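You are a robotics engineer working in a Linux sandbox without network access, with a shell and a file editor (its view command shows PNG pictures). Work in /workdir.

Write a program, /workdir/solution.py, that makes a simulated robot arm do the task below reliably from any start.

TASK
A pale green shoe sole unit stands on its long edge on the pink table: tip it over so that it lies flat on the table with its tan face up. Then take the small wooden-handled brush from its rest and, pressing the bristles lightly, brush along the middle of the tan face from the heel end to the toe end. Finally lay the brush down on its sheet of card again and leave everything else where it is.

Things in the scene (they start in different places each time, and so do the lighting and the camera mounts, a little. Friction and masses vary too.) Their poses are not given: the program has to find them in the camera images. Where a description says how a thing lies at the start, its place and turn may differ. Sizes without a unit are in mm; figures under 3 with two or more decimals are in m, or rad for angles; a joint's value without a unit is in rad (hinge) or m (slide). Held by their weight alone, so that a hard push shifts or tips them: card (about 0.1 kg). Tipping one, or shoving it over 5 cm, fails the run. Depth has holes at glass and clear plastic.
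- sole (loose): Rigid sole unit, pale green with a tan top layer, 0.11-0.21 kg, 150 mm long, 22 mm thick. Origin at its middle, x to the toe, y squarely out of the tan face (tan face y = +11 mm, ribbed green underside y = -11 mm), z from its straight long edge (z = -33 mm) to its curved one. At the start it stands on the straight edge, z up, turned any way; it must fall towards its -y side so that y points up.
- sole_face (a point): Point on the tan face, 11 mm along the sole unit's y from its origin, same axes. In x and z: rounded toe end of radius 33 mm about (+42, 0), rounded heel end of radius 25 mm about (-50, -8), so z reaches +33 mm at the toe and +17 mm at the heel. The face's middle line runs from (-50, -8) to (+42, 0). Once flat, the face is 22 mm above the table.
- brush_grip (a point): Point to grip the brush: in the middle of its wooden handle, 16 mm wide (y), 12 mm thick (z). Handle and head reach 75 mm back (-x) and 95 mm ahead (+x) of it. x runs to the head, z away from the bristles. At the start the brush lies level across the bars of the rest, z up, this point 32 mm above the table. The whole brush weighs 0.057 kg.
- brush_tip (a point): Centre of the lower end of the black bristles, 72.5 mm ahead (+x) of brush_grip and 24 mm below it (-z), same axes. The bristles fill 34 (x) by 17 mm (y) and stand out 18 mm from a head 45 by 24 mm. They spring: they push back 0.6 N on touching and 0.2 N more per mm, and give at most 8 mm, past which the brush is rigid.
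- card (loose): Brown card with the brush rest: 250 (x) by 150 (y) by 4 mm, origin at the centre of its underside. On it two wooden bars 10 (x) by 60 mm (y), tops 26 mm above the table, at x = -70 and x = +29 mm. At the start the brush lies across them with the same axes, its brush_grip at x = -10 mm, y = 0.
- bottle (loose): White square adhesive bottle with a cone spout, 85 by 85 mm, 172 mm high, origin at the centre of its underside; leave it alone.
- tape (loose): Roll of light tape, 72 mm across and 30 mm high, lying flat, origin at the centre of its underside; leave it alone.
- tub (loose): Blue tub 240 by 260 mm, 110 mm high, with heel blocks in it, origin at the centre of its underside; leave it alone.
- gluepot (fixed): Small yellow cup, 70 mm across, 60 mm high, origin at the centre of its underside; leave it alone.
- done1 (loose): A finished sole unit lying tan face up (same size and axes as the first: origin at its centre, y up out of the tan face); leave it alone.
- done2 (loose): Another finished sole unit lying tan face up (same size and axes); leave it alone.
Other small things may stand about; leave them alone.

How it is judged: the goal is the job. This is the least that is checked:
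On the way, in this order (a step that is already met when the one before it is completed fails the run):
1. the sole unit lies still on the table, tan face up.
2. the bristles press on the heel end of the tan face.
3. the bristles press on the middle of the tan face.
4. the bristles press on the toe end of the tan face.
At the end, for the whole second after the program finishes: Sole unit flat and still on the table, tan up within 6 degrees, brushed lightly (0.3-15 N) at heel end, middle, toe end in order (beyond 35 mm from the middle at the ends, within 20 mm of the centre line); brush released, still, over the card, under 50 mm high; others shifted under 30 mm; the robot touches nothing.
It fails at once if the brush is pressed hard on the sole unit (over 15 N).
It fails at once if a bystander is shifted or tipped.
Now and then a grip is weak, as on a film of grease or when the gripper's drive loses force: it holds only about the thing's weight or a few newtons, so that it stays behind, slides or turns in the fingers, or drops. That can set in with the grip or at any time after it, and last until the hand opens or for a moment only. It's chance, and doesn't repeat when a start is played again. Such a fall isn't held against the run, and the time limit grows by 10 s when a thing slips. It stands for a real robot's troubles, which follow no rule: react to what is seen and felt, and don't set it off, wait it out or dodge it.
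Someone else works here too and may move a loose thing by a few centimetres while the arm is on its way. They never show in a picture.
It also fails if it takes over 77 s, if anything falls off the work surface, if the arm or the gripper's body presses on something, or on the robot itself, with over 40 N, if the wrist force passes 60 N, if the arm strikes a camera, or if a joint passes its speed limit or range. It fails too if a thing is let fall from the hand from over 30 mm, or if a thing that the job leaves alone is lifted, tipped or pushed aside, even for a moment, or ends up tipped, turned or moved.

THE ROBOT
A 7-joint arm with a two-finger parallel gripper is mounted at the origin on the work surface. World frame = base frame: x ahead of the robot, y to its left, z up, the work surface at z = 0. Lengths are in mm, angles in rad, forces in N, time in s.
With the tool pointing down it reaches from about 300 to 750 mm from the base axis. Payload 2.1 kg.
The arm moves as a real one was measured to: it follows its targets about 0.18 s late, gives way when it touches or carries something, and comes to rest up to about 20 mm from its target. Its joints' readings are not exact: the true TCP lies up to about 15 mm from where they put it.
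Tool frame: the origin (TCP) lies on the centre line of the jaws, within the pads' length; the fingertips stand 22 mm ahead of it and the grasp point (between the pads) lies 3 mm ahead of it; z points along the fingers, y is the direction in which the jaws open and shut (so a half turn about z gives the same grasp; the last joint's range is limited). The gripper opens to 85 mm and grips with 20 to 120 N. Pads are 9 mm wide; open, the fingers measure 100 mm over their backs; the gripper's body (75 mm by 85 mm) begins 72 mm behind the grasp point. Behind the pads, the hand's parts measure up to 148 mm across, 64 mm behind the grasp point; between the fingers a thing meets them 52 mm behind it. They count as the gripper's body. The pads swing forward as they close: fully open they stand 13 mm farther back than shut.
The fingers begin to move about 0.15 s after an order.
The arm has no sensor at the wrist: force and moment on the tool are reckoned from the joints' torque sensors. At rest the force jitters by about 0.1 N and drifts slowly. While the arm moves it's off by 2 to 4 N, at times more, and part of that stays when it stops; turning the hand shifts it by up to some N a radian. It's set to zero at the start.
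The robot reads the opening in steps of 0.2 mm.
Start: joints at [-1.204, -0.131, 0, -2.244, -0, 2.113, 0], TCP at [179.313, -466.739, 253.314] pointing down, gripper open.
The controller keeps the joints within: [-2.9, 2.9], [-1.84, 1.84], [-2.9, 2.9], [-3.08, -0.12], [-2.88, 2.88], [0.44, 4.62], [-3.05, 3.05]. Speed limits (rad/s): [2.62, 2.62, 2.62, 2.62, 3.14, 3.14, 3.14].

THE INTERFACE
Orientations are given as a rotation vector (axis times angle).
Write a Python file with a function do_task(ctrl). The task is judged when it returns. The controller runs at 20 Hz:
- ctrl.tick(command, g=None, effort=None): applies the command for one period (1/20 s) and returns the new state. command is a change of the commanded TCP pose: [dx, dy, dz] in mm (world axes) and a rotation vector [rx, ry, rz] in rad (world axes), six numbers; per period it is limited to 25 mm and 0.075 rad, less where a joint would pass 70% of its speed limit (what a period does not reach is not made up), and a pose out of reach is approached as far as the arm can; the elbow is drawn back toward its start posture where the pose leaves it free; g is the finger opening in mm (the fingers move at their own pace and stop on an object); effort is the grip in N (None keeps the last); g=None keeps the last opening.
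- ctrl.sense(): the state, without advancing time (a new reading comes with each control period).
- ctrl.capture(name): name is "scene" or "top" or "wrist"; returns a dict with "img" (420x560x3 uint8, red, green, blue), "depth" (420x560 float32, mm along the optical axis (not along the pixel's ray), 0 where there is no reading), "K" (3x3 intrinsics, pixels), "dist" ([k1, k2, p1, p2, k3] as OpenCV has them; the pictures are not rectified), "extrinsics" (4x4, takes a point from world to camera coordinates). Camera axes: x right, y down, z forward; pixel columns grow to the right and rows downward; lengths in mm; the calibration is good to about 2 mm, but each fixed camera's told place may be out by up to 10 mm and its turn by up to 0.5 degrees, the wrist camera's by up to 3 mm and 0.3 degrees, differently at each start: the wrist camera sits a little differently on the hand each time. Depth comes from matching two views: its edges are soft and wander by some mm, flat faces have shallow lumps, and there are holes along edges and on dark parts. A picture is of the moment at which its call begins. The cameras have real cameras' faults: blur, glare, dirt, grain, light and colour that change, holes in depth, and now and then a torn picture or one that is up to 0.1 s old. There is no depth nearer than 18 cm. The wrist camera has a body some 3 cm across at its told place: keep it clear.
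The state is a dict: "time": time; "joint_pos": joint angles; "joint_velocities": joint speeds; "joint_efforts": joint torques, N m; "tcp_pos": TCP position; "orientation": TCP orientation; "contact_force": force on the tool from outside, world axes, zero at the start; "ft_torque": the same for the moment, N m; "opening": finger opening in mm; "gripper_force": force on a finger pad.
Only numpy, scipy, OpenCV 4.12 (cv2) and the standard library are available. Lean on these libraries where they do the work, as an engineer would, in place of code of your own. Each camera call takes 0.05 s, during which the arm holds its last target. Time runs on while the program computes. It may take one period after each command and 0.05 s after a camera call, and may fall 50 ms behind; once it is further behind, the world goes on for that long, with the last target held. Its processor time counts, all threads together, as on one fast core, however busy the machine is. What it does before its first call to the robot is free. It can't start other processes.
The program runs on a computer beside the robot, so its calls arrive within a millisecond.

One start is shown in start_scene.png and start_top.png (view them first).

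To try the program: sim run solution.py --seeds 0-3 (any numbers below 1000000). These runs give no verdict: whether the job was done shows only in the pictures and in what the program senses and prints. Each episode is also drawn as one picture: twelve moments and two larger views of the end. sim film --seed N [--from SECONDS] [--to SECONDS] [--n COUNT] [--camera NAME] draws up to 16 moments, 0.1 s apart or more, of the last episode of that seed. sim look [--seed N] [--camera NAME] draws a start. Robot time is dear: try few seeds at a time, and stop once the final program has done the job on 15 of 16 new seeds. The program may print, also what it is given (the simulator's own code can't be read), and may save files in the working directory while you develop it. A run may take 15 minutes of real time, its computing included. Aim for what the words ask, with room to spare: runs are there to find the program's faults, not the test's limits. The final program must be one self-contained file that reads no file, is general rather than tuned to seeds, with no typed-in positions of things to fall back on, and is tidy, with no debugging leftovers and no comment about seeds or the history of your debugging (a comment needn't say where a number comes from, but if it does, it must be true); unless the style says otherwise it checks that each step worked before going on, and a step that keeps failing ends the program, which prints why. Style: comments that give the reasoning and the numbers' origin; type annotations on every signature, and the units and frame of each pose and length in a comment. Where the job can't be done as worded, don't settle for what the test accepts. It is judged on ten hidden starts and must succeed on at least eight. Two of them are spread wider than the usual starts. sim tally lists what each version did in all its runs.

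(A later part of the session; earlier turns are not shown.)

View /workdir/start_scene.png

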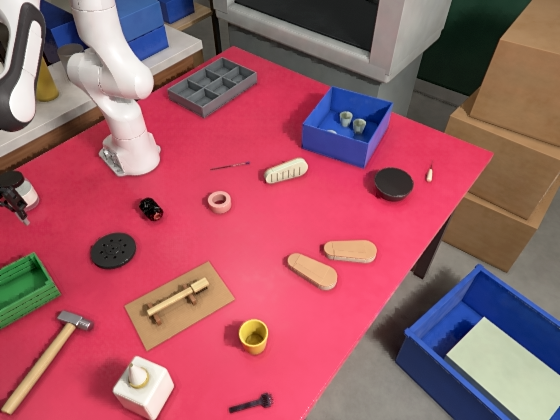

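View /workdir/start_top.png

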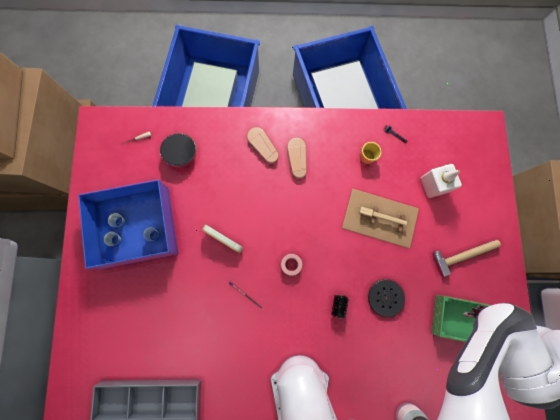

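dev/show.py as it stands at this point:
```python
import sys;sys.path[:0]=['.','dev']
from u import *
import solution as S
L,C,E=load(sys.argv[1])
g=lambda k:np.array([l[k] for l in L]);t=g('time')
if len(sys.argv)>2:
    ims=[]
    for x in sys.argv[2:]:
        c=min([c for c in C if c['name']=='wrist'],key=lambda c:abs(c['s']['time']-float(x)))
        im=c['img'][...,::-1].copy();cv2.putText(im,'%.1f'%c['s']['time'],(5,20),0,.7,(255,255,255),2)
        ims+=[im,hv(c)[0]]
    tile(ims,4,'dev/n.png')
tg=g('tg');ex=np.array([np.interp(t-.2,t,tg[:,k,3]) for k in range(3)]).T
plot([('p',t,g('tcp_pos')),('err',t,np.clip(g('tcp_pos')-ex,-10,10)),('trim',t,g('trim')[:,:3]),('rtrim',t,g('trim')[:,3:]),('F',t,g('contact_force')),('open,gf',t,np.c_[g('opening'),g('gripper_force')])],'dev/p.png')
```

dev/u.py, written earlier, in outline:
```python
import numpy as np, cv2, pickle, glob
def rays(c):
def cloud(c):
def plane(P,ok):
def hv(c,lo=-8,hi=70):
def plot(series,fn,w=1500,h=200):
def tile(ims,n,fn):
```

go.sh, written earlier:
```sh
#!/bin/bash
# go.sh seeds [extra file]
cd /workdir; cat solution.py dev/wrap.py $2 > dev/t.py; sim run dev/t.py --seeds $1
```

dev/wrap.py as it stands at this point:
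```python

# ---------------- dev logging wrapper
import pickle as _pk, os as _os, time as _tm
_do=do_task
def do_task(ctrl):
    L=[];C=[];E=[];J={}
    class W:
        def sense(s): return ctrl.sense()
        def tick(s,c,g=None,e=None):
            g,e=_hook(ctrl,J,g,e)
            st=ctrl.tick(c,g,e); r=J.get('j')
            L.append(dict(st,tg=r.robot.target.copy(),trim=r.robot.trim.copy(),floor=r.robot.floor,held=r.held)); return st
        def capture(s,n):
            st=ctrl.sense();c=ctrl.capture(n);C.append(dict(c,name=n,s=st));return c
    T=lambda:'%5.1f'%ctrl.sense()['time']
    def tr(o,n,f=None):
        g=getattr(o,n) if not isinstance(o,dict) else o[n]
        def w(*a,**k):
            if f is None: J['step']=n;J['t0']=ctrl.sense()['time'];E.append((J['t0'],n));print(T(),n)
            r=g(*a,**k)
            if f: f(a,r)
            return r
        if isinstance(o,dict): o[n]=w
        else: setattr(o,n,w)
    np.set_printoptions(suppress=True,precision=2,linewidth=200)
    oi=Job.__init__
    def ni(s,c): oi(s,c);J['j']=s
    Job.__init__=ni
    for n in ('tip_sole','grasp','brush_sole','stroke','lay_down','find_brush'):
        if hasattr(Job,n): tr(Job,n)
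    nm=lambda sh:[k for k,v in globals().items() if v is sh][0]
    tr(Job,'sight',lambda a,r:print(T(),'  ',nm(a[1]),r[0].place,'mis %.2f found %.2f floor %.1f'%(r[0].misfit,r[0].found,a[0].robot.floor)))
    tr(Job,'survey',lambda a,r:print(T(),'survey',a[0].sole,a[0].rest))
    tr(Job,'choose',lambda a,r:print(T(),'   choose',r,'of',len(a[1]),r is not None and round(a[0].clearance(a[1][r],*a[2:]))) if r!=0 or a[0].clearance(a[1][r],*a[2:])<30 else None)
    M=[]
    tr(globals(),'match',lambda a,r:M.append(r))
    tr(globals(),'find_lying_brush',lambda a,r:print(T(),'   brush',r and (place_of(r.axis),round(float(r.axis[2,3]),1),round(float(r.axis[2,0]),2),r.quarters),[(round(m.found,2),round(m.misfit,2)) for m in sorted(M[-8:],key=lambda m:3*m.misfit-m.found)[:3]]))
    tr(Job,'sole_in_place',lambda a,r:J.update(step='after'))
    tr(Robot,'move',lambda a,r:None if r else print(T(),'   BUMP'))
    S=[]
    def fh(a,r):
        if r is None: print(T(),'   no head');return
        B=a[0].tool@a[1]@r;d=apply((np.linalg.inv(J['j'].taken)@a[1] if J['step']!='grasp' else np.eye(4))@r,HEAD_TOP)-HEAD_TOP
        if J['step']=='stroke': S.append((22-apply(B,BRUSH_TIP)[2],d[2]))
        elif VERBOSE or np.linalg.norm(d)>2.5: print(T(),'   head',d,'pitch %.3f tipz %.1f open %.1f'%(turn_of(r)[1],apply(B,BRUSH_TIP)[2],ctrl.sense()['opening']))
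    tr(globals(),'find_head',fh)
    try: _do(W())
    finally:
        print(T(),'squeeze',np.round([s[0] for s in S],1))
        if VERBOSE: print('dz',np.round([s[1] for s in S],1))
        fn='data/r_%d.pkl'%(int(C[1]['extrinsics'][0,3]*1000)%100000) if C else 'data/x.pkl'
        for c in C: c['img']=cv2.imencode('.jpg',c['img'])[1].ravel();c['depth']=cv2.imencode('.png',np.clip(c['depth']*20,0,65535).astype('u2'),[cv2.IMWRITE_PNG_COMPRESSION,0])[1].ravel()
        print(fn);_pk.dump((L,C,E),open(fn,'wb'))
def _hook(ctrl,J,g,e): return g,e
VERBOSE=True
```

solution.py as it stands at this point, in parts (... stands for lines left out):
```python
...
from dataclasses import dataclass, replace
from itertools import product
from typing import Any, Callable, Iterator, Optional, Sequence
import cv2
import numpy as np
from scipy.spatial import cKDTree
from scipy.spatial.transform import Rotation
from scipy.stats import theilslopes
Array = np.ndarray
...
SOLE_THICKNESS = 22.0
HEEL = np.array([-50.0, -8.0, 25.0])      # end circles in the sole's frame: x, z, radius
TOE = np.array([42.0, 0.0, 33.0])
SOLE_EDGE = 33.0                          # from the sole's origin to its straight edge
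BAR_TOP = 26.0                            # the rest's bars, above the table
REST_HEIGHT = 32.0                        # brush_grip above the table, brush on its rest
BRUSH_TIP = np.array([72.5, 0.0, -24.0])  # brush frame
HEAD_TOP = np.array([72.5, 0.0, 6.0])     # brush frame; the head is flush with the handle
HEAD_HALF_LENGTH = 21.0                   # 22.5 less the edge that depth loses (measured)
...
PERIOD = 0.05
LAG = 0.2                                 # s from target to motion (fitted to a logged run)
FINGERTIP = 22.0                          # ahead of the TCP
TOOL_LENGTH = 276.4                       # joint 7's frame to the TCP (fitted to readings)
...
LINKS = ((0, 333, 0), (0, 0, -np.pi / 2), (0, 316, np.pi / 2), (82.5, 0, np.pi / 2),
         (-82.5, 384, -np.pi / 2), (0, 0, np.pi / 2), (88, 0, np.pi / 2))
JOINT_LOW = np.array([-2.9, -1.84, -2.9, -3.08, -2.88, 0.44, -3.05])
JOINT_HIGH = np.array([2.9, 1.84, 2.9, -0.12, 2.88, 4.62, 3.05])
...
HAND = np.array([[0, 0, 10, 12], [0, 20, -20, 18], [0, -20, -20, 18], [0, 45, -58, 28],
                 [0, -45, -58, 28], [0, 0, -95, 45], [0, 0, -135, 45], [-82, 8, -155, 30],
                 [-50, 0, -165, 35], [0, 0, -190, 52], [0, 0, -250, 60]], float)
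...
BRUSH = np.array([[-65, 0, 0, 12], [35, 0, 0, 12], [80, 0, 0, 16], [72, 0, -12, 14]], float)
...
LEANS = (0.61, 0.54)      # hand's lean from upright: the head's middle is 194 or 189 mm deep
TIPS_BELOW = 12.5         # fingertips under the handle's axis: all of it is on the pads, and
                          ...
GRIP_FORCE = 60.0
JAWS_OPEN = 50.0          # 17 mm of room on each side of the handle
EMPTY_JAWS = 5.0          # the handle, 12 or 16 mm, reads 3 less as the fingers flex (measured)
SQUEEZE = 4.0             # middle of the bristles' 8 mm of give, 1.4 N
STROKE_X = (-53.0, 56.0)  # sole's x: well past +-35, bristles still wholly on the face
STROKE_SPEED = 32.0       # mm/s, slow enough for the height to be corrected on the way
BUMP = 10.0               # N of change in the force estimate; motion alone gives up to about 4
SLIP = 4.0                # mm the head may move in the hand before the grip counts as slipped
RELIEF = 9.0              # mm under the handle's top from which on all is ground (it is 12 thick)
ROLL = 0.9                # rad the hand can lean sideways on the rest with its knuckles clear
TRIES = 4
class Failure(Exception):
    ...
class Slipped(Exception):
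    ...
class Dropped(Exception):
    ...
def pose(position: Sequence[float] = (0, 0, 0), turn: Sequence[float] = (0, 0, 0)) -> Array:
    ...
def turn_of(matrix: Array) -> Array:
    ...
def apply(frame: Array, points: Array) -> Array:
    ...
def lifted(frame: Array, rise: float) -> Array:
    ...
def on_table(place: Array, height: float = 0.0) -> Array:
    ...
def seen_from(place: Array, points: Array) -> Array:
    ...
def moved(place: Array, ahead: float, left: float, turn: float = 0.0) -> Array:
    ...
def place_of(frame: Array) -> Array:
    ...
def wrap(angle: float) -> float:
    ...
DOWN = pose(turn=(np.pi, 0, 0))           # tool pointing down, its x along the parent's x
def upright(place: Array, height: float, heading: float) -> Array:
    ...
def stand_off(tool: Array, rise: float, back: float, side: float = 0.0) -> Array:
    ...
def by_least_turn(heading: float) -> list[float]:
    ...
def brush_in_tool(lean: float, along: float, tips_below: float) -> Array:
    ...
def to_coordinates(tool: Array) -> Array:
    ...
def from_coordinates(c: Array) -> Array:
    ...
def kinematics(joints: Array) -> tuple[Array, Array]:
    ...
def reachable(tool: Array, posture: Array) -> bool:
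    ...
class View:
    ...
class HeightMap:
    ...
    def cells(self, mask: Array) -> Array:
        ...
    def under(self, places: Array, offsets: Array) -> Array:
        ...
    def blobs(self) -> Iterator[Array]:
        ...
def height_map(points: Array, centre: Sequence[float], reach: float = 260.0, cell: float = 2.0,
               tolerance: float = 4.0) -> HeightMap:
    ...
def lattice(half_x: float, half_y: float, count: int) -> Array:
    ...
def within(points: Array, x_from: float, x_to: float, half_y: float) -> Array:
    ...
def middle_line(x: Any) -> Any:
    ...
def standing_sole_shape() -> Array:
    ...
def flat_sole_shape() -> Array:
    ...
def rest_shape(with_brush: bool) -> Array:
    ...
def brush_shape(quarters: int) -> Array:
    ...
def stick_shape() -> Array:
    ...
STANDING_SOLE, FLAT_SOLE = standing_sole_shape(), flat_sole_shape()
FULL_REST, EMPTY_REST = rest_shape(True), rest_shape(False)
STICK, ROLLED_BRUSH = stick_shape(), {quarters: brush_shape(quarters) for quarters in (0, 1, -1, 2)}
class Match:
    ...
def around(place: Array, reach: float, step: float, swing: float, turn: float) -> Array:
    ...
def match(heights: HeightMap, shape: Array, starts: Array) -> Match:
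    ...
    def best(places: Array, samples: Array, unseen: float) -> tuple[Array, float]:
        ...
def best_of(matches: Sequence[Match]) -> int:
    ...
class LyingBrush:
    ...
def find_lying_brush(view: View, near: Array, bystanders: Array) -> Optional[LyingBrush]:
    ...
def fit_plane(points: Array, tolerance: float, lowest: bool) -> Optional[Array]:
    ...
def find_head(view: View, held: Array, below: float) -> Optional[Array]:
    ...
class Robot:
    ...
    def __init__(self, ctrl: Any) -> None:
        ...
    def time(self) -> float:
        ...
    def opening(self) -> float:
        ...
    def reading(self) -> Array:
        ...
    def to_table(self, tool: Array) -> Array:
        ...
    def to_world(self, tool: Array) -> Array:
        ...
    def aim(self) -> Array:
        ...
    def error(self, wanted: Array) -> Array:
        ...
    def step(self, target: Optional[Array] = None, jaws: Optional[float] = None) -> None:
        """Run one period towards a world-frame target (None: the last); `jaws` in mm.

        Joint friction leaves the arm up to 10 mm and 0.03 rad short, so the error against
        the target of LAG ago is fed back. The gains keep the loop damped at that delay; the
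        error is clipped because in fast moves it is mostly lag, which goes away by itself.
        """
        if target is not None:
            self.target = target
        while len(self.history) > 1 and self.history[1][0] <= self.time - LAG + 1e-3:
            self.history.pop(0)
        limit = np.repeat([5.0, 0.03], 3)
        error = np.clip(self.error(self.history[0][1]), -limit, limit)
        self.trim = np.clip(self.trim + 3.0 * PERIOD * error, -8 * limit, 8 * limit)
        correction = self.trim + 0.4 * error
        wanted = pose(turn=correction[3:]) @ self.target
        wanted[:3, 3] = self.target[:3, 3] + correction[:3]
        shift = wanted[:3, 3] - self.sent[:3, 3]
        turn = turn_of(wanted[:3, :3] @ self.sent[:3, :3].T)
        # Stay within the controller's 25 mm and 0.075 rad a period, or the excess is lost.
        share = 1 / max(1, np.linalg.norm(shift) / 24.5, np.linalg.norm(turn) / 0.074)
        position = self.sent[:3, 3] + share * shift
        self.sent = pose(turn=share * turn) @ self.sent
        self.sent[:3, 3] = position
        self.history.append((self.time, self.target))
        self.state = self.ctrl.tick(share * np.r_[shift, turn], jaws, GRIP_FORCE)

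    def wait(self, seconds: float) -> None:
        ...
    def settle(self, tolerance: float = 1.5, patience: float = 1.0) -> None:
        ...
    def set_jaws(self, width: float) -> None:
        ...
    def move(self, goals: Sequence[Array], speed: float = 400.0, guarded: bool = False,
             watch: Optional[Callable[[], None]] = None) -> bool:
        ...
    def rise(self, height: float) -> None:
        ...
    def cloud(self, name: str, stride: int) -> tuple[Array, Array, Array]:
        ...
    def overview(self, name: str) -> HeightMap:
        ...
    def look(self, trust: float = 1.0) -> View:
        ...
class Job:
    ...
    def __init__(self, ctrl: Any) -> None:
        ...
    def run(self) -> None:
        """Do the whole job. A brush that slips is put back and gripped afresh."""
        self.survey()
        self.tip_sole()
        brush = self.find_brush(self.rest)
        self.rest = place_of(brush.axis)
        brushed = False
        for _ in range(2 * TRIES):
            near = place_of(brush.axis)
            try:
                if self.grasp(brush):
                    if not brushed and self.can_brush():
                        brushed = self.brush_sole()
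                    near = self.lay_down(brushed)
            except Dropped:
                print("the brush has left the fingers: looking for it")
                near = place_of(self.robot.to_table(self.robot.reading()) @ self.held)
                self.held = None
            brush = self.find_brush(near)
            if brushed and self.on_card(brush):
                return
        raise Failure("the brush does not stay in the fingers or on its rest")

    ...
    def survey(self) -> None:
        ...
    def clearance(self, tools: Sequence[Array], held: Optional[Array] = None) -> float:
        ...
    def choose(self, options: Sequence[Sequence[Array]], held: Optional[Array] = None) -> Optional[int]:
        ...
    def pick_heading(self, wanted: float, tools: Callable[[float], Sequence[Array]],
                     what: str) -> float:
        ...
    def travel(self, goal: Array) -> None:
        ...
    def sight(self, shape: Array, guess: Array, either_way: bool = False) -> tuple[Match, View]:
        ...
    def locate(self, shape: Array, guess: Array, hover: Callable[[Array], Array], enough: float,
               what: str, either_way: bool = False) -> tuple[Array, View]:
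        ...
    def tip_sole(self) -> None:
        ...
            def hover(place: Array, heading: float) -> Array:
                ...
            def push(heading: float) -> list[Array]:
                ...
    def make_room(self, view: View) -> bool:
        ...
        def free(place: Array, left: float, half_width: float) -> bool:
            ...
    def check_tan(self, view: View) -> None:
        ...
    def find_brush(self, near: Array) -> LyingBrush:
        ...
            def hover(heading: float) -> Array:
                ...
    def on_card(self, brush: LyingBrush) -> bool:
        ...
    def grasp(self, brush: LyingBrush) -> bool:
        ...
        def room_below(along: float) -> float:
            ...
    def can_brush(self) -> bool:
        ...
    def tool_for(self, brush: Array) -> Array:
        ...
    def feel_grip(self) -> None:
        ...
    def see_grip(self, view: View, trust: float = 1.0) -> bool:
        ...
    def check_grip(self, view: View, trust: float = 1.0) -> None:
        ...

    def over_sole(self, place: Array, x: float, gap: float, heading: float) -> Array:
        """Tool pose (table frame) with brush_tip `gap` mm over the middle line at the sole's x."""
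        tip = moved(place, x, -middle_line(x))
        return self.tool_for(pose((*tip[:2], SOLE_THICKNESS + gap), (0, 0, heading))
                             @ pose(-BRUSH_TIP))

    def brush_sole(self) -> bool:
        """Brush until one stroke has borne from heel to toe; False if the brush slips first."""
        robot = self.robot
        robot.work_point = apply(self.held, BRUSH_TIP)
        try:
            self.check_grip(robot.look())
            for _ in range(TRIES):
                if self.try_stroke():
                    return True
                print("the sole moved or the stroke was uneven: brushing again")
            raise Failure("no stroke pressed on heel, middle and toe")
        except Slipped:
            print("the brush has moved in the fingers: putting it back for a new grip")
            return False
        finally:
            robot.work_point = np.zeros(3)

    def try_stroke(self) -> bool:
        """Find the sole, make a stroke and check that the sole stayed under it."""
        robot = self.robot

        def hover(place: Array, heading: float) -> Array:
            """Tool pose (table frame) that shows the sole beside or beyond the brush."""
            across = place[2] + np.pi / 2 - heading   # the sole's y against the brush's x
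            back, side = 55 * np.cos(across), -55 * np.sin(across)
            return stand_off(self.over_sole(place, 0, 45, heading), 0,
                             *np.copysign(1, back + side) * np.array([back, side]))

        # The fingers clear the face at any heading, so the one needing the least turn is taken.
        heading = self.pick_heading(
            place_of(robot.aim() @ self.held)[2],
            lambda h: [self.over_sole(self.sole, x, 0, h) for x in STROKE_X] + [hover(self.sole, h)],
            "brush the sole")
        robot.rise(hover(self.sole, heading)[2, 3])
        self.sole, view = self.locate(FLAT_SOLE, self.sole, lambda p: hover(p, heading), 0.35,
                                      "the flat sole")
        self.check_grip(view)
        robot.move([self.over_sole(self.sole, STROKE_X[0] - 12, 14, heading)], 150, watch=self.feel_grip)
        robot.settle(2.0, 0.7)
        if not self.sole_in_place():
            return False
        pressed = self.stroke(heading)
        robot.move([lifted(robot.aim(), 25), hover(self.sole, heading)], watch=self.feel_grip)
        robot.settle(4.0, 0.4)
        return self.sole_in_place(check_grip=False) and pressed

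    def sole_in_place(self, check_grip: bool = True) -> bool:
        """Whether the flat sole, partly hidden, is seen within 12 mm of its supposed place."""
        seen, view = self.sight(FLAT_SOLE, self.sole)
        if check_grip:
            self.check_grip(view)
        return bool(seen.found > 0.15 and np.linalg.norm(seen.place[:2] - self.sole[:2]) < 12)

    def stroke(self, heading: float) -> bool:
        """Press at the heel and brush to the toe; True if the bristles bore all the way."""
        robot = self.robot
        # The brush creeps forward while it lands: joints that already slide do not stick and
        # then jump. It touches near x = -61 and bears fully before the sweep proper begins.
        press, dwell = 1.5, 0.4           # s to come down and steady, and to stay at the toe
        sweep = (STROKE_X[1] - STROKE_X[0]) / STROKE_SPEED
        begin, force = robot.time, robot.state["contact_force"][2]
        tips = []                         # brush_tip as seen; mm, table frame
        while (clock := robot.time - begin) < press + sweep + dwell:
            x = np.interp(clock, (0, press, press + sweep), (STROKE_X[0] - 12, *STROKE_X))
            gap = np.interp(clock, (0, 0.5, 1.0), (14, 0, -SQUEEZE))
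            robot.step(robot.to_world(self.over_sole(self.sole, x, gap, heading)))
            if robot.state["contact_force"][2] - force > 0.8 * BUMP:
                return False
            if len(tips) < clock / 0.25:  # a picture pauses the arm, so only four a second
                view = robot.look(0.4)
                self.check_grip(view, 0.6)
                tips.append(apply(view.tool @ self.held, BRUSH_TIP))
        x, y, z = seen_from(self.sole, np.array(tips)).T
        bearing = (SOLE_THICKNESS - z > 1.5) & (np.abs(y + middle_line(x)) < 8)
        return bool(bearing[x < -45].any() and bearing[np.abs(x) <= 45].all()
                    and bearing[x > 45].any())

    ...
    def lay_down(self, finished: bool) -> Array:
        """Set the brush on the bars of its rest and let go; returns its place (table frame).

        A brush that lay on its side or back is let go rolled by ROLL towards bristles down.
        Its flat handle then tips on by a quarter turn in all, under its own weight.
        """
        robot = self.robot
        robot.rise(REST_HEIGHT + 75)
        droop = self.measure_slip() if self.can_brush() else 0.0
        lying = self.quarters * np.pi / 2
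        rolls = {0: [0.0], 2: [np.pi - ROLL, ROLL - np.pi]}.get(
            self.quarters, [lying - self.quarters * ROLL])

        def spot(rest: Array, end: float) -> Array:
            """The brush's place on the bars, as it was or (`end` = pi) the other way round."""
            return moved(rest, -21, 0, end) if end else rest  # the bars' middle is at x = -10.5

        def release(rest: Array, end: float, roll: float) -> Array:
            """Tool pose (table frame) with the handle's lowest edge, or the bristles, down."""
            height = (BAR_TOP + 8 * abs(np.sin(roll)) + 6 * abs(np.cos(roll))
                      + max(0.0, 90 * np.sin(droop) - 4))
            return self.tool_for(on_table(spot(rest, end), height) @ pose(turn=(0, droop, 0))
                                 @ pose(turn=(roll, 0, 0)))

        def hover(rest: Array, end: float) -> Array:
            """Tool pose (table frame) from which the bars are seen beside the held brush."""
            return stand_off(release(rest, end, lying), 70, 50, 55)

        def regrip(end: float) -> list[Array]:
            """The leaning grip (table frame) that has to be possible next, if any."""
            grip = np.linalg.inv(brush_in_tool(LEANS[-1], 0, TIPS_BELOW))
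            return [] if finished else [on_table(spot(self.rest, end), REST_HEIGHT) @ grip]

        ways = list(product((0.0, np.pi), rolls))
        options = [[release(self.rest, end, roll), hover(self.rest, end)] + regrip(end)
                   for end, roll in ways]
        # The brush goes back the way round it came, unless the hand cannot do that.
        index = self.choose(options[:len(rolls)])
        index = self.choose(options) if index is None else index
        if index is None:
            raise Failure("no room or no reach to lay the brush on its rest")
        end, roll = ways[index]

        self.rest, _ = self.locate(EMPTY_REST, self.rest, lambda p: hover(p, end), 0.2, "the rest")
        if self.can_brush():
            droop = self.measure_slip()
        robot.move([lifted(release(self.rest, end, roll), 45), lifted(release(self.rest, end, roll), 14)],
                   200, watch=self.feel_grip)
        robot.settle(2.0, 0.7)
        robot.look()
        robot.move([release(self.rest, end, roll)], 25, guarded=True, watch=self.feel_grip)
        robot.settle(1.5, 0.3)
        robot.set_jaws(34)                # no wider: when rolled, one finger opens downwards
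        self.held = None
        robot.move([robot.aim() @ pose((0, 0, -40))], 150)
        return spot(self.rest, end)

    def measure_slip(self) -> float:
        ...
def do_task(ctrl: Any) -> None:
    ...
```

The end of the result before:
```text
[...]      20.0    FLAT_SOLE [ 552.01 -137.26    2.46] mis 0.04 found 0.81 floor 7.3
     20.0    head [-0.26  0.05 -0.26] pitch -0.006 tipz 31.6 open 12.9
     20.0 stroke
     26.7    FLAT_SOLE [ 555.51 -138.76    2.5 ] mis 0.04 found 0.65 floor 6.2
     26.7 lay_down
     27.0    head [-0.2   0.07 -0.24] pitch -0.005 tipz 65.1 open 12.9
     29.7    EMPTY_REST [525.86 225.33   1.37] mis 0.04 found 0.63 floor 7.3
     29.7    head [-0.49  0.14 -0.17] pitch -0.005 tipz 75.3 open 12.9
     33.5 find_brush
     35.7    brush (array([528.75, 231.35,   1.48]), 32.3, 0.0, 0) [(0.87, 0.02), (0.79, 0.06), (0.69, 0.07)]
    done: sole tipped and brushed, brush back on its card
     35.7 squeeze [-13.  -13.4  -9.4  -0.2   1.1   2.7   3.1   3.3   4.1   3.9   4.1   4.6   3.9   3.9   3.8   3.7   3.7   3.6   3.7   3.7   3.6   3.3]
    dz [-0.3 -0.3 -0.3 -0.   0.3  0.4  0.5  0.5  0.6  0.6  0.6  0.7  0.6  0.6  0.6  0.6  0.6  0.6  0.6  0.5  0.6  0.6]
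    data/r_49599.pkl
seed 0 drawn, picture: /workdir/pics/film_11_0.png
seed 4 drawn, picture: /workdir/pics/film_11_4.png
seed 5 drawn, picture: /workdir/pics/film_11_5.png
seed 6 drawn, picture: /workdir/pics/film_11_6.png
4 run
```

```bash
cd /workdir; sim film --seed 6 --from 31.6 --to 34.6 --n 12 --camera wrist; python3 dev/show.py data/r_49599.pkl; cp dev/p.png dev/p6.png;  python3 dev/show.py data/r_29911.pkl 16.4 20.1 23.7 39.5; ls -t pics | head -1
```

View /workdir/dev/p6.png

View /workdir/dev/n.png

```text
picture: /workdir/pics/part_0_6.png
part_0_6.png
```

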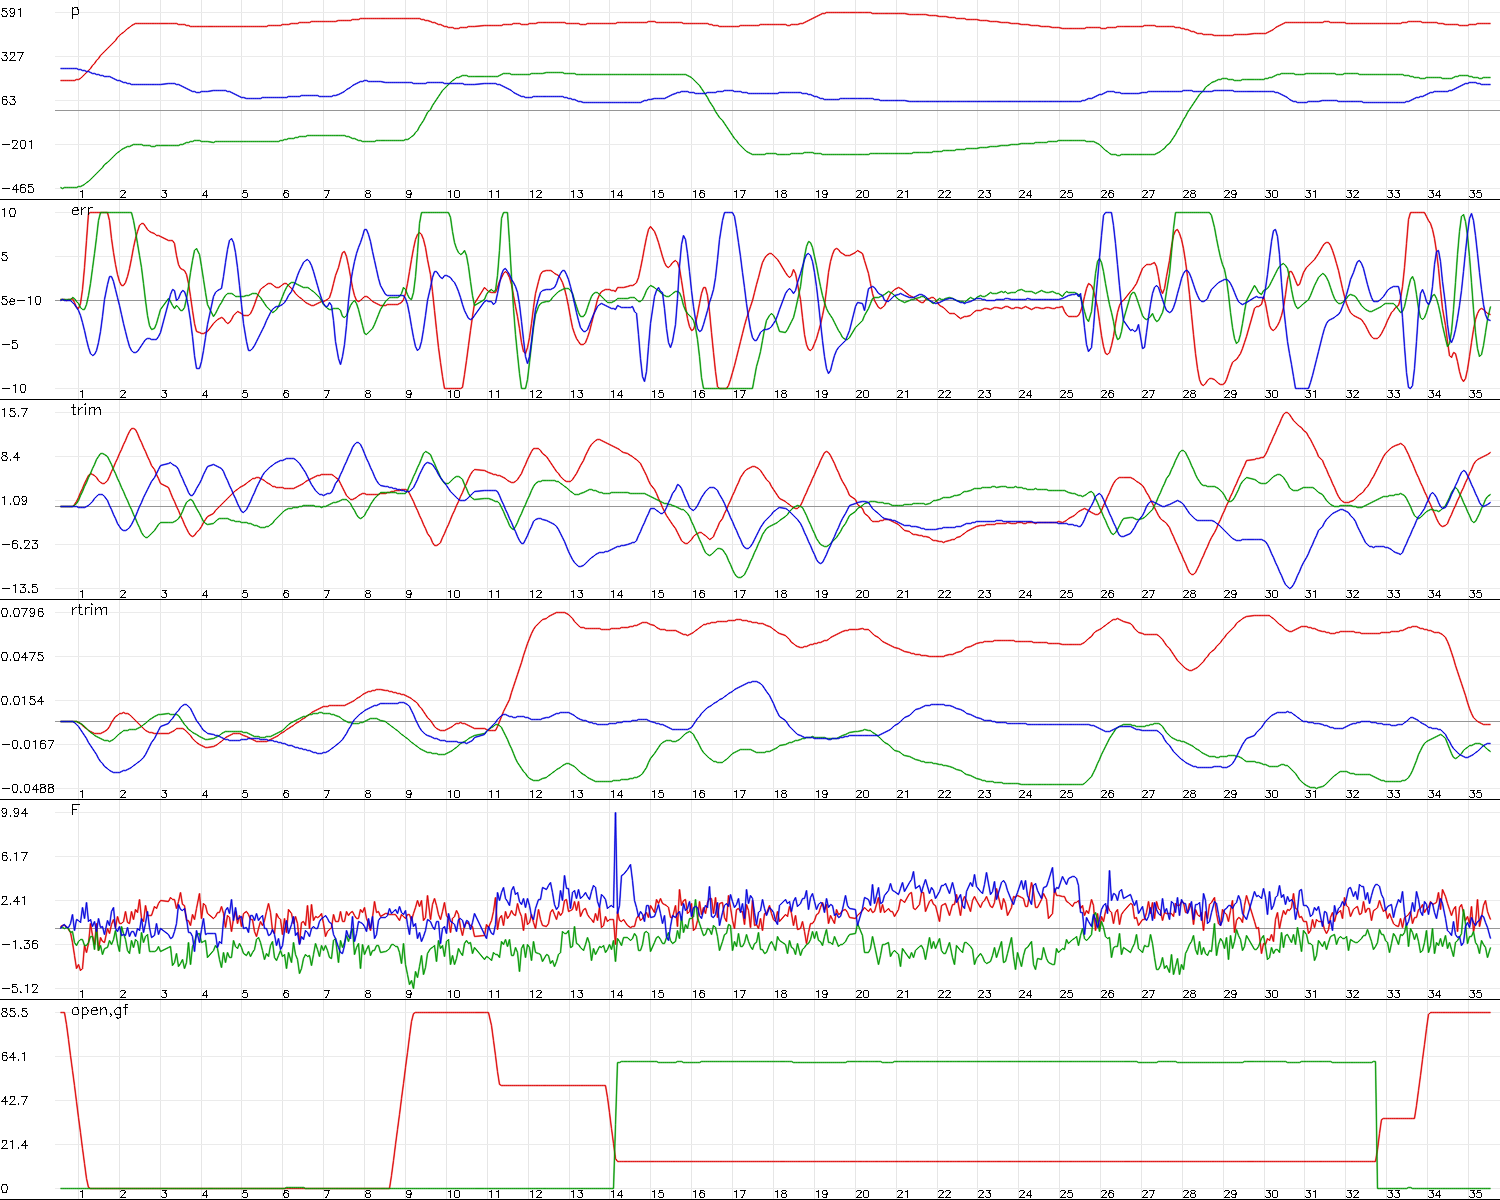

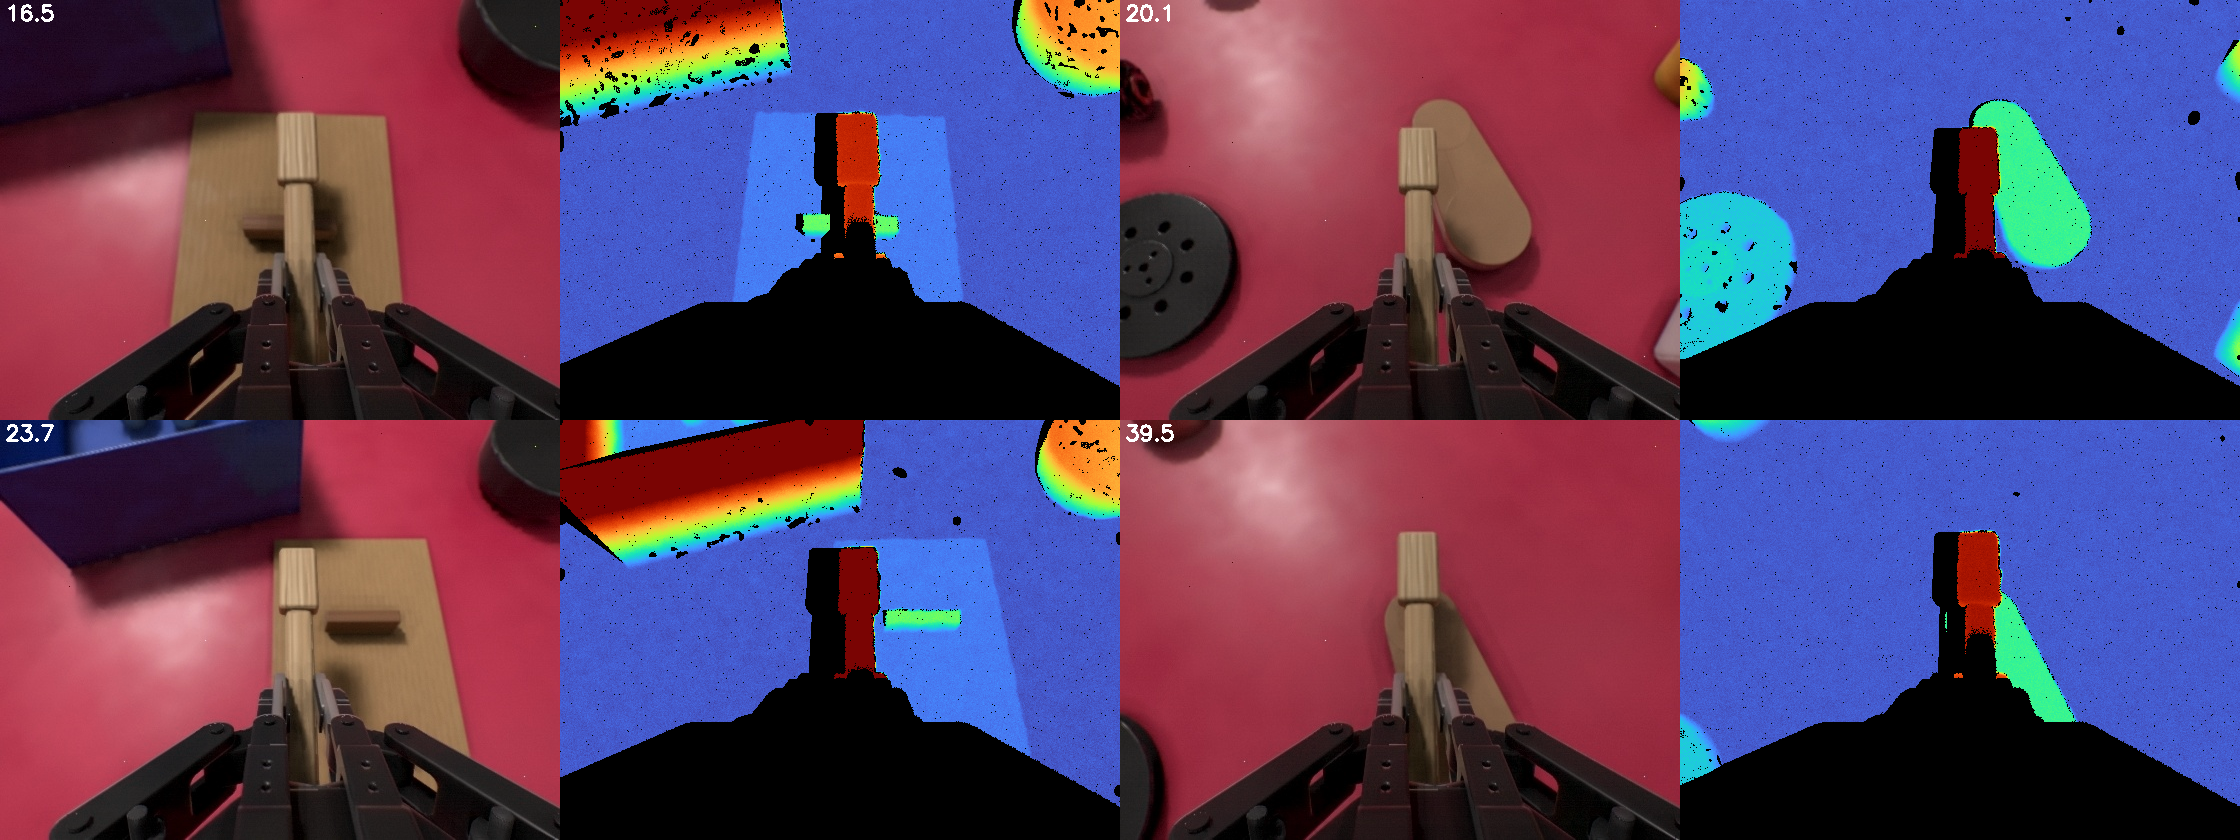

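```bash
cd /workdir; cat > dev/id2.py <<'E'
import sys;sys.path[:0]=['.','dev']
from u import *
import solution as S
from scipy.spatial.transform import Rotation as Ro
np.set_printoptions(suppress=True,precision=4,linewidth=160)
L,C=pickle.load(open('data/ex1.pkl','rb'))
g=lambda k:np.array([l[k] for l in L]);t=g('time');q=g('joint_pos');qd=g('joint_velocities')
ok=t<11.5
ok|=t>22
for lag in (.10,.13,.15,.17,.19):
  cp=np.array([np.interp(t-lag,t,g('cp')[:,k]) for k in range(3)]).T
  from scipy.spatial.transform import Slerp
  cR=Slerp(t,Ro.from_rotvec(g('cR')))(np.clip(t-lag,t[0],t[-1]))
  e=np.c_[(cp-g('tcp_pos'))/1000,(cR*Ro.from_rotvec(g('orientation')).inv()).as_rotvec()]
  s=np.zeros(7);A=[];B=[]
  for i in range(1,len(t)):
    s=np.clip(s+(q[i]-q[i-1])/.002,-1,1)
    if not ok[i]: continue
    J=S.kinematics(q[i])[1];W=np.array([1,1,1,.3,.3,0])[:,None]
    A.append(W*np.c_[J*s,J*qd[i],J[:,[1,3,5]]]);B.append(W[:,0]*e[i])
  A=np.vstack(A);B=np.hstack(B);x=np.linalg.lstsq(A.T@A+1e-3*np.eye(17),A.T@B,rcond=None)[0]
  print(lag,x,B.reshape(-1,6).std(0)*1000,(B-A@x).reshape(-1,6).std(0)*1000)
L,C,E=load('data/r_29911.pkl')
for l in L:
    if 16.5<l['time']<20.3 and round(l['time']*20)%3==0: print(round(l['time'],2),round(l['opening'],1),round(l['gripper_force'],1),l['contact_force'].round(1),l['tcp_pos'].round(0))
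E
python3 dev/id2.py
```

```text
0.1 [-0.0021  0.0021 -0.0015  0.0023  0.0003  0.0113  0.0733  0.089   0.1387  0.0727  0.1319  0.1117  0.145  -0.1807 -0.0128 -0.0058  0.0024] [5.3709 9.0813 5.4563 3.3393 3.3365 0.    ] [3.2903 3.4887 2.8317 2.6154 2.2582 0.    ]
0.13 [-0.0021  0.0021 -0.0015  0.0025  0.0003  0.0114  0.0741  0.0595  0.1112  0.0437  0.1027  0.0796  0.1154 -0.1778 -0.0126 -0.0055  0.0024] [4.5771 6.6879 4.4842 3.3362 3.3383 0.    ] [3.2766 3.3666 2.6595 2.5677 2.2013 0.    ]
0.15 [-0.0021  0.0021 -0.0015  0.0026  0.0003  0.0114  0.0746  0.0398  0.0929  0.0244  0.0832  0.0582  0.0957 -0.1758 -0.0125 -0.0054  0.0024] [4.2342 5.2668 3.8805 3.3342 3.3396 0.    ] [3.2812 3.306  2.5684 2.5403 2.1672 0.    ]
0.17 [-0.0021  0.0021 -0.0015  0.0027  0.0003  0.0115  0.0747  0.02    0.0738  0.0051  0.0633  0.0398  0.0752 -0.1697 -0.0125 -0.0053  0.0024] [4.0714 4.1708 3.3303 3.3324 3.3409 0.    ] [3.3035 3.2834 2.5194 2.5157 2.1299 0.    ]
0.19 [-0.0021  0.0021 -0.0015  0.0027  0.0003  0.0116  0.0749  0.0001  0.0547 -0.0141  0.0433  0.0214  0.0547 -0.1635 -0.0124 -0.0053  0.0023] [4.1254 3.6866 2.8704 3.3306 3.3422 0.    ] [3.3359 3.268  2.4787 2.4949 2.0964 0.    ]
16.63 12.9 61.1 [ 1.6 -3.4  0.9] [524. 279.  76.]
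16.78 12.9 61.1 [ 1.3 -5.9  0.9] [523. 278.  75.]
16.93 12.9 61.1 [ 0.6 -3.8 -1.5] [525. 278.  83.]
17.08 12.9 61.1 [ 2.4 -5.   1.4] [529. 279. 102.]
17.23 12.9 61.1 [ 2.7 -4.  -0.7] [527. 279. 114.]
17.38 12.9 61.1 [ 1.2 -3.7  0.1] [521. 273. 113.]
17.53 12.9 61.1 [ 2.  -2.5  0.4] [518. 257. 107.]
17.68 15.2 15.4 [ 1.7 -2.1 -0.6] [517. 230. 103.]
17.83 12.4 63.9 [ 1.9 -2.6 -2. ] [516. 190. 104.]
17.98 12.4 64.0 [ 2.9 -2.8 -0.3] [511. 142. 108.]
18.13 12.4 64.0 [ 1.5 -3.6  0.8] [501.  90. 110.]
18.28 12.4 64.0 [ 0.5 -2.5  0.1] [489.  36. 110.]
18.43 12.4 64.0 [ 2.4 -3.2 -0.2] [476. -20. 109.]
18.58 12.4 64.0 [ 2.1 -2.9 -0.4] [465. -77. 114.]
18.73 12.4 64.0 [ 0.9 -3.7  0.2] [ 458. -135.  118.]
18.88 12.4 64.0 [ 2.1 -2.1  0.6] [ 453. -192.  117.]
19.03 12.4 64.0 [ 1.7 -2.2  0.9] [ 449. -245.  113.]
19.18 12.4 64.0 [ 0.7 -3.  -0.2] [ 445. -292.  109.]
19.33 12.4 64.0 [ 2.4 -5.1  0.3] [ 441. -331.  105.]
19.48 12.4 64.0 [ 1.8 -3.6  1.2] [ 438. -362.  104.]
19.63 12.4 64.0 [ 2.2 -3.  -0. ] [ 437. -382.  105.]
19.78 12.4 64.0 [ 1.6 -4.4  0.5] [ 437. -391.  105.]
19.93 12.4 64.0 [ 1.  -5.   0.7] [ 438. -391.  105.]
20.08 12.4 64.0 [ 0.6 -4.8 -0. ] [ 438. -389.  105.]
```

```bash
cd /workdir; python3 - <<'E'
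s=open('solution.py').read()
def rep(a,b):
    global s
    assert s.count(a)==1,(s.count(a),a)
    s=s.replace(a,b)
rep('''        the target of LAG ago is fed back. The gains keep the loop damped at that delay; the
        error is clipped because in fast moves it is mostly lag, which goes away by itself.
''','''        the target of LAG ago is fed back. The gains keep the loop damped at that delay. The
        integral fades in fast moves: their error is mostly lag, and summing it overshoots.
''')
rep('''        self.trim = np.clip(self.trim + 3.0 * PERIOD * error, -8 * limit, 8 * limit)
''','''        speed = np.linalg.norm((self.target - self.history[0][1])[:3, 3]) / LAG    # mm/s
        gain = 3.0 / (1 + (speed / 90) ** 2)                                       # 1/s
        self.trim = np.clip(self.trim + gain * PERIOD * error, -8 * limit, 8 * limit)
''')
rep('''        if not self.sole_in_place():
            return False
''','''        self.check_grip(robot.look())
''')
a=s.index("        return self.sole_in_place(check_grip=False)");b=s.index("    def stroke(")
s=s[:a]+'''        seen, _ = self.sight(FLAT_SOLE, self.sole)
        return bool(pressed and seen.found > 0.3
                    and np.linalg.norm(seen.place[:2] - self.sole[:2]) < 10)

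'''+s[b:]
rep('''        robot.set_jaws(34)                # no wider: when rolled, one finger opens downwards
''','''        robot.set_jaws(34 if roll else 60)    # when rolled, one finger opens down to the card
''')
rep("(0, 0, -40))], 150)","(0, 0, -35))], 100)")
open('solution.py','w').write(s)
w=open('dev/wrap.py').read()
w=w.replace("    tr(Job,'sole_in_place',lambda a,r:J.update(step='after'))","    tr(Job,'stroke',lambda a,r:J.update(step='after'))")
w=w.replace("VERBOSE=True","VERBOSE=False")
open('dev/wrap.py','w').write(w)
E
cat > dev/drop.py <<'E'
_D={}
def _hook(ctrl,J,g,e):
    t=ctrl.sense()['time']
    if 'when' not in _D:
        k=int(abs(J['j'].sole[0])*7)%3
        _D['when']=[('brush_sole',2.2),('brush_sole',3.0),('lay_down',1.4)][k]
    if 't' not in _D and J.get('step')==_D['when'][0] and t-J['t0']>_D['when'][1]:
        _D['t']=t;print('%5.1f INJECT DROP'%t);return 24,e
    if 't' in _D and 'c' not in _D and t>_D['t']+.45: _D['c']=1;return 0,e
    return g,e
E
dev/go.sh 5-8 dev/drop.py
```

```text
seed 5: ran (37.18 s, 1.63 s of it while the program computed)
  peaks (forces smoothed over 0.04 s; joint_speed as a share of its limit): {'wrist_N': 2.3, 'joint_speed': 0.72}
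  printed:
      0.5 survey [ 542.  -294.5    4.8] [516.58 285.4    1.24]
      0.5 tip_sole
      2.7    STANDING_SOLE [ 553.   -300.5     4.85] mis 0.05 found 0.84 floor 8.2
      4.0    STANDING_SOLE [ 555.   -301.5     4.85] mis 0.07 found 0.57 floor 8.6
      8.1    FLAT_SOLE [ 508.43 -307.15    4.87] mis 0.04 found 0.95 floor 8.4
      8.1 find_brush
     11.3    brush (array([526.93, 292.91,   1.26]), 32.1, -0.0, 0) [(0.84, 0.03), (0.76, 0.06), (0.8, 0.08)]
     11.3 grasp
     12.8    head [-8.9 -2.7  0.1] pitch -0.004 tipz 8.0 open 50.0
     15.7 brush_sole
     19.3    FLAT_SOLE [ 506.43 -306.15    4.77] mis 0.04 found 0.81 floor 6.2
     21.1 stroke
     27.9    FLAT_SOLE [ 503.93 -307.65    4.86] mis 0.04 found 0.91 floor 5.7
     27.9 lay_down
     29.4 INJECT DROP
    the brush has left the fingers: looking for it
     30.2 find_brush
     31.8    brush None [(0.91, 0.04), (0.81, 0.04), (0.76, 0.06)]
     33.2    brush None [(0.19, 0.17), (0.18, 0.17), (0.19, 0.17)]
     34.2    brush None [(0.29, 0.07), (0.19, 0.17), (0.18, 0.17)]
     35.1    brush None [(0.29, 0.04), (0.27, 0.04), (0.27, 0.04)]
     35.7    brush None [(0.29, 0.04), (0.27, 0.04), (0.27, 0.04)]
    stopped: the wrist camera cannot find the brush
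     35.7 squeeze [-14.4 -12.8  -8.9   0.1   1.4   1.6   4.1   4.3   3.6   4.1   4.1   3.9   4.1   4.1   4.1   4.2   4.2   4.2   4.1   4.2   4.2   4.8]
    data/r_29911.pkl
seed 6: ran (47.33 s, 1.82 s of it while the program computed)
  peaks (forces smoothed over 0.04 s; joint_speed as a share of its limit): {'wrist_N': 4.41, 'joint_speed': 0.72}
  printed:
      0.5 survey [ 526.46 -161.22    2.5 ] [512.14 226.56   1.36]
      0.5 tip_sole
      2.9    STANDING_SOLE [ 535.46 -166.72    2.52] mis 0.07 found 0.84 floor 9.4
      4.0    STANDING_SOLE [ 536.46 -165.72    2.51] mis 0.07 found 0.88 floor 9.5
      7.8    FLAT_SOLE [ 560.97 -133.87    2.5 ] mis 0.03 found 0.93 floor 10.0
      7.8 find_brush
     10.3    brush (array([526.2 , 233.25,   1.37]), 32.3, -0.0, 0) [(0.84, 0.03), (0.74, 0.06), (0.77, 0.08)]
     10.3 grasp
     11.8    head [-10.15  -1.39  -0.01] pitch 0.006 tipz 8.2 open 50.0
     14.4 brush_sole
     17.3    FLAT_SOLE [ 554.47 -138.37    2.49] mis 0.04 found 0.55 floor 6.5
     17.5 INJECT DROP
    the brush has left the fingers: looking for it
     19.0 find_brush
     21.1    brush (array([ 510.92, -273.71,    1.73]), 16.5, 0.13, 0) [(0.8, 0.03), (0.72, 0.05), (0.69, 0.07)]
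     22.5    brush (array([ 509.91, -271.1 ,    1.72]), 16.2, 0.14, 0) [(0.89, 0.03), (0.81, 0.08), (0.71, 0.08)]
     22.5 grasp
     22.5    choose 1 of 2 22
     24.1    head [-4.02  2.1   0.39] pitch 0.000 tipz 2.2 open 50.0
     27.0 brush_sole
     28.8    FLAT_SOLE [ 555.47 -136.87    2.48] mis 0.04 found 0.80 floor 6.7
     30.5 stroke
     37.2    FLAT_SOLE [ 556.47 -137.37    2.49] mis 0.04 found 0.77 floor 6.7
     37.2 lay_down
     39.7    EMPTY_REST [525.2  225.75   1.36] mis 0.03 found 0.65 floor 7.8
     43.6 find_brush
     45.7    brush (array([524.06, 231.98,   1.36]), 32.4, 0.0, 0) [(0.88, 0.03), (0.79, 0.07), (0.69, 0.08)]
    done: sole tipped and brushed, brush back on its card
     45.7 squeeze [-14.1 -13.1  -6.9   1.    3.4   5.5   4.2   5.    5.5   4.3   4.3   4.2   3.8   3.9   3.8   3.8   3.8   3.7   3.6   3.7   3.6   3.2]
    data/r_49599.pkl
seed 7: ran (60.41 s, 1.96 s of it while the program computed)
  peaks (forces smoothed over 0.04 s; joint_speed as a share of its limit): {'wrist_N': 6.52, 'joint_speed': 0.65}
  printed:
      0.5 survey [551.71 -33.38   4.59] [476.26 226.87   1.82]
      0.5 tip_sole
      3.3    STANDING_SOLE [562.21 -37.88   4.64] mis 0.04 found 0.85 floor 10.1
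      4.4    STANDING_SOLE [564.21 -37.88   4.63] mis 0.06 found 0.81 floor 10.2
      8.7    FLAT_SOLE [519.33 -33.09   4.63] mis 0.03 found 0.93 floor 10.4
      8.7 find_brush
     10.8    brush (array([485.11, 232.78,   1.86]), 32.1, 0.0, 0) [(0.81, 0.03), (0.74, 0.06), (0.69, 0.09)]
     10.8 grasp
     12.3    head [-9.89 -0.85 -0.34] pitch -0.005 tipz 7.8 open 50.0
     15.3 brush_sole
     17.6    FLAT_SOLE [521.33 -24.59   4.66] mis 0.03 found 0.74 floor 6.3
     17.6 INJECT DROP
    the brush has left the fingers: looking for it
     18.4 find_brush
     20.6    brush (array([464.92, -92.84,   1.72]), 10.3, 0.03, -1) [(0.84, 0.06), (0.64, 0.13), (0.55, 0.12)]
     21.9    brush (array([462.96, -91.79,   1.72]), 10.3, 0.03, -1) [(0.83, 0.07), (0.64, 0.16), (0.6, 0.16)]
     21.9 grasp
     21.9    choose None of 0 False
     26.1 lay_down
     28.6    EMPTY_REST [484.61 230.78   1.84] mis 0.04 found 0.73 floor 9.4
     33.0 find_brush
     35.6    brush (array([491.09, 232.98,   1.77]), 31.9, 0.0, 0) [(0.86, 0.03), (0.77, 0.05), (0.68, 0.08)]
     35.6 grasp
     37.1    head [-3.62 -0.32 -0.41] pitch -0.004 tipz 7.8 open 50.0
     39.9 brush_sole
     42.2    FLAT_SOLE [520.33 -23.59   4.62] mis 0.03 found 0.74 floor 6.3
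     43.8 stroke
     50.6    FLAT_SOLE [521.33 -20.09   4.62] mis 0.03 found 0.73 floor 6.0
     50.6 lay_down
     52.5    EMPTY_REST [486.61 225.28   1.85] mis 0.04 found 0.50 floor 6.6
     56.6 find_brush
     58.8    brush (array([481.27, 233.64,   1.85]), 32.1, -0.0, 0) [(0.85, 0.03), (0.79, 0.08), (0.72, 0.07)]
    done: sole tipped and brushed, brush back on its card
     58.8 squeeze [-13.6 -13.8  -5.1   1.1   0.5   1.3   2.3   3.3   4.    4.9   5.1   4.3   4.4   4.4   4.    4.1   4.    4.    3.9   4.    4.    4.3]
    data/r_30094.pkl
seed 8: stopped at 54.68 s: the force at the wrist passed 60 N (54.68 s, 1.28 s of it while the program computed)
  peaks (forces smoothed over 0.04 s; joint_speed as a share of its limit): {'wrist_N': 60.63, 'joint_speed': 0.55}; upsets: ['sole was moved 16 mm at 3.3 s']
  printed:
      0.5 survey [564.06 312.01   1.74] [ 546.8  -258.34    1.46]
      0.5 tip_sole
      4.2    STANDING_SOLE [581.56 331.01   1.74] mis 0.03 found 0.85 floor 8.6
      5.5    STANDING_SOLE [583.06 333.51   1.76] mis 0.04 found 0.79 floor 9.4
      9.3    FLAT_SOLE [623.97 335.21   1.76] mis 0.05 found 0.93 floor 10.5
      9.3 find_brush
     12.4    brush (array([ 550.74, -258.82,    1.5 ]), 32.2, -0.0, 0) [(0.88, 0.03), (0.79, 0.07), (0.75, 0.09)]
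     12.4 grasp
     13.9    head [-4.02  1.04 -0.16] pitch -0.008 tipz 7.9 open 50.0
     16.9 brush_sole
     17.0    choose 7 of 24 29
     19.1 INJECT DROP
    the brush has left the fingers: looking for it
     19.9 find_brush
     21.9    brush (array([ 541.07, -167.74,    2.6 ]), 20.5, 0.14, 0) [(0.8, 0.05), (0.7, 0.09), (0.69, 0.09)]
     23.2    brush (array([ 539.14, -170.4 ,    2.6 ]), 20.9, 0.14, 0) [(0.89, 0.05), (0.78, 0.1), (0.77, 0.1)]
     23.2 grasp
     27.9 brush_sole
     28.1    choose 15 of 24 29
     33.8    FLAT_SOLE [616.47 341.21   1.76] mis 0.04 found 0.56 floor 6.4
     42.0 stroke
     48.7    FLAT_SOLE [620.47 340.21   1.73] mis 0.04 found 0.62 floor 8.4
     48.7 lay_down
seed 5 drawn, picture: /workdir/pics/film_15_5.png
seed 6 drawn, picture: /workdir/pics/film_15_6.png
seed 7 drawn, picture: /workdir/pics/film_15_7.png
seed 8 drawn, picture: /workdir/pics/film_15_8.png
4 run
```

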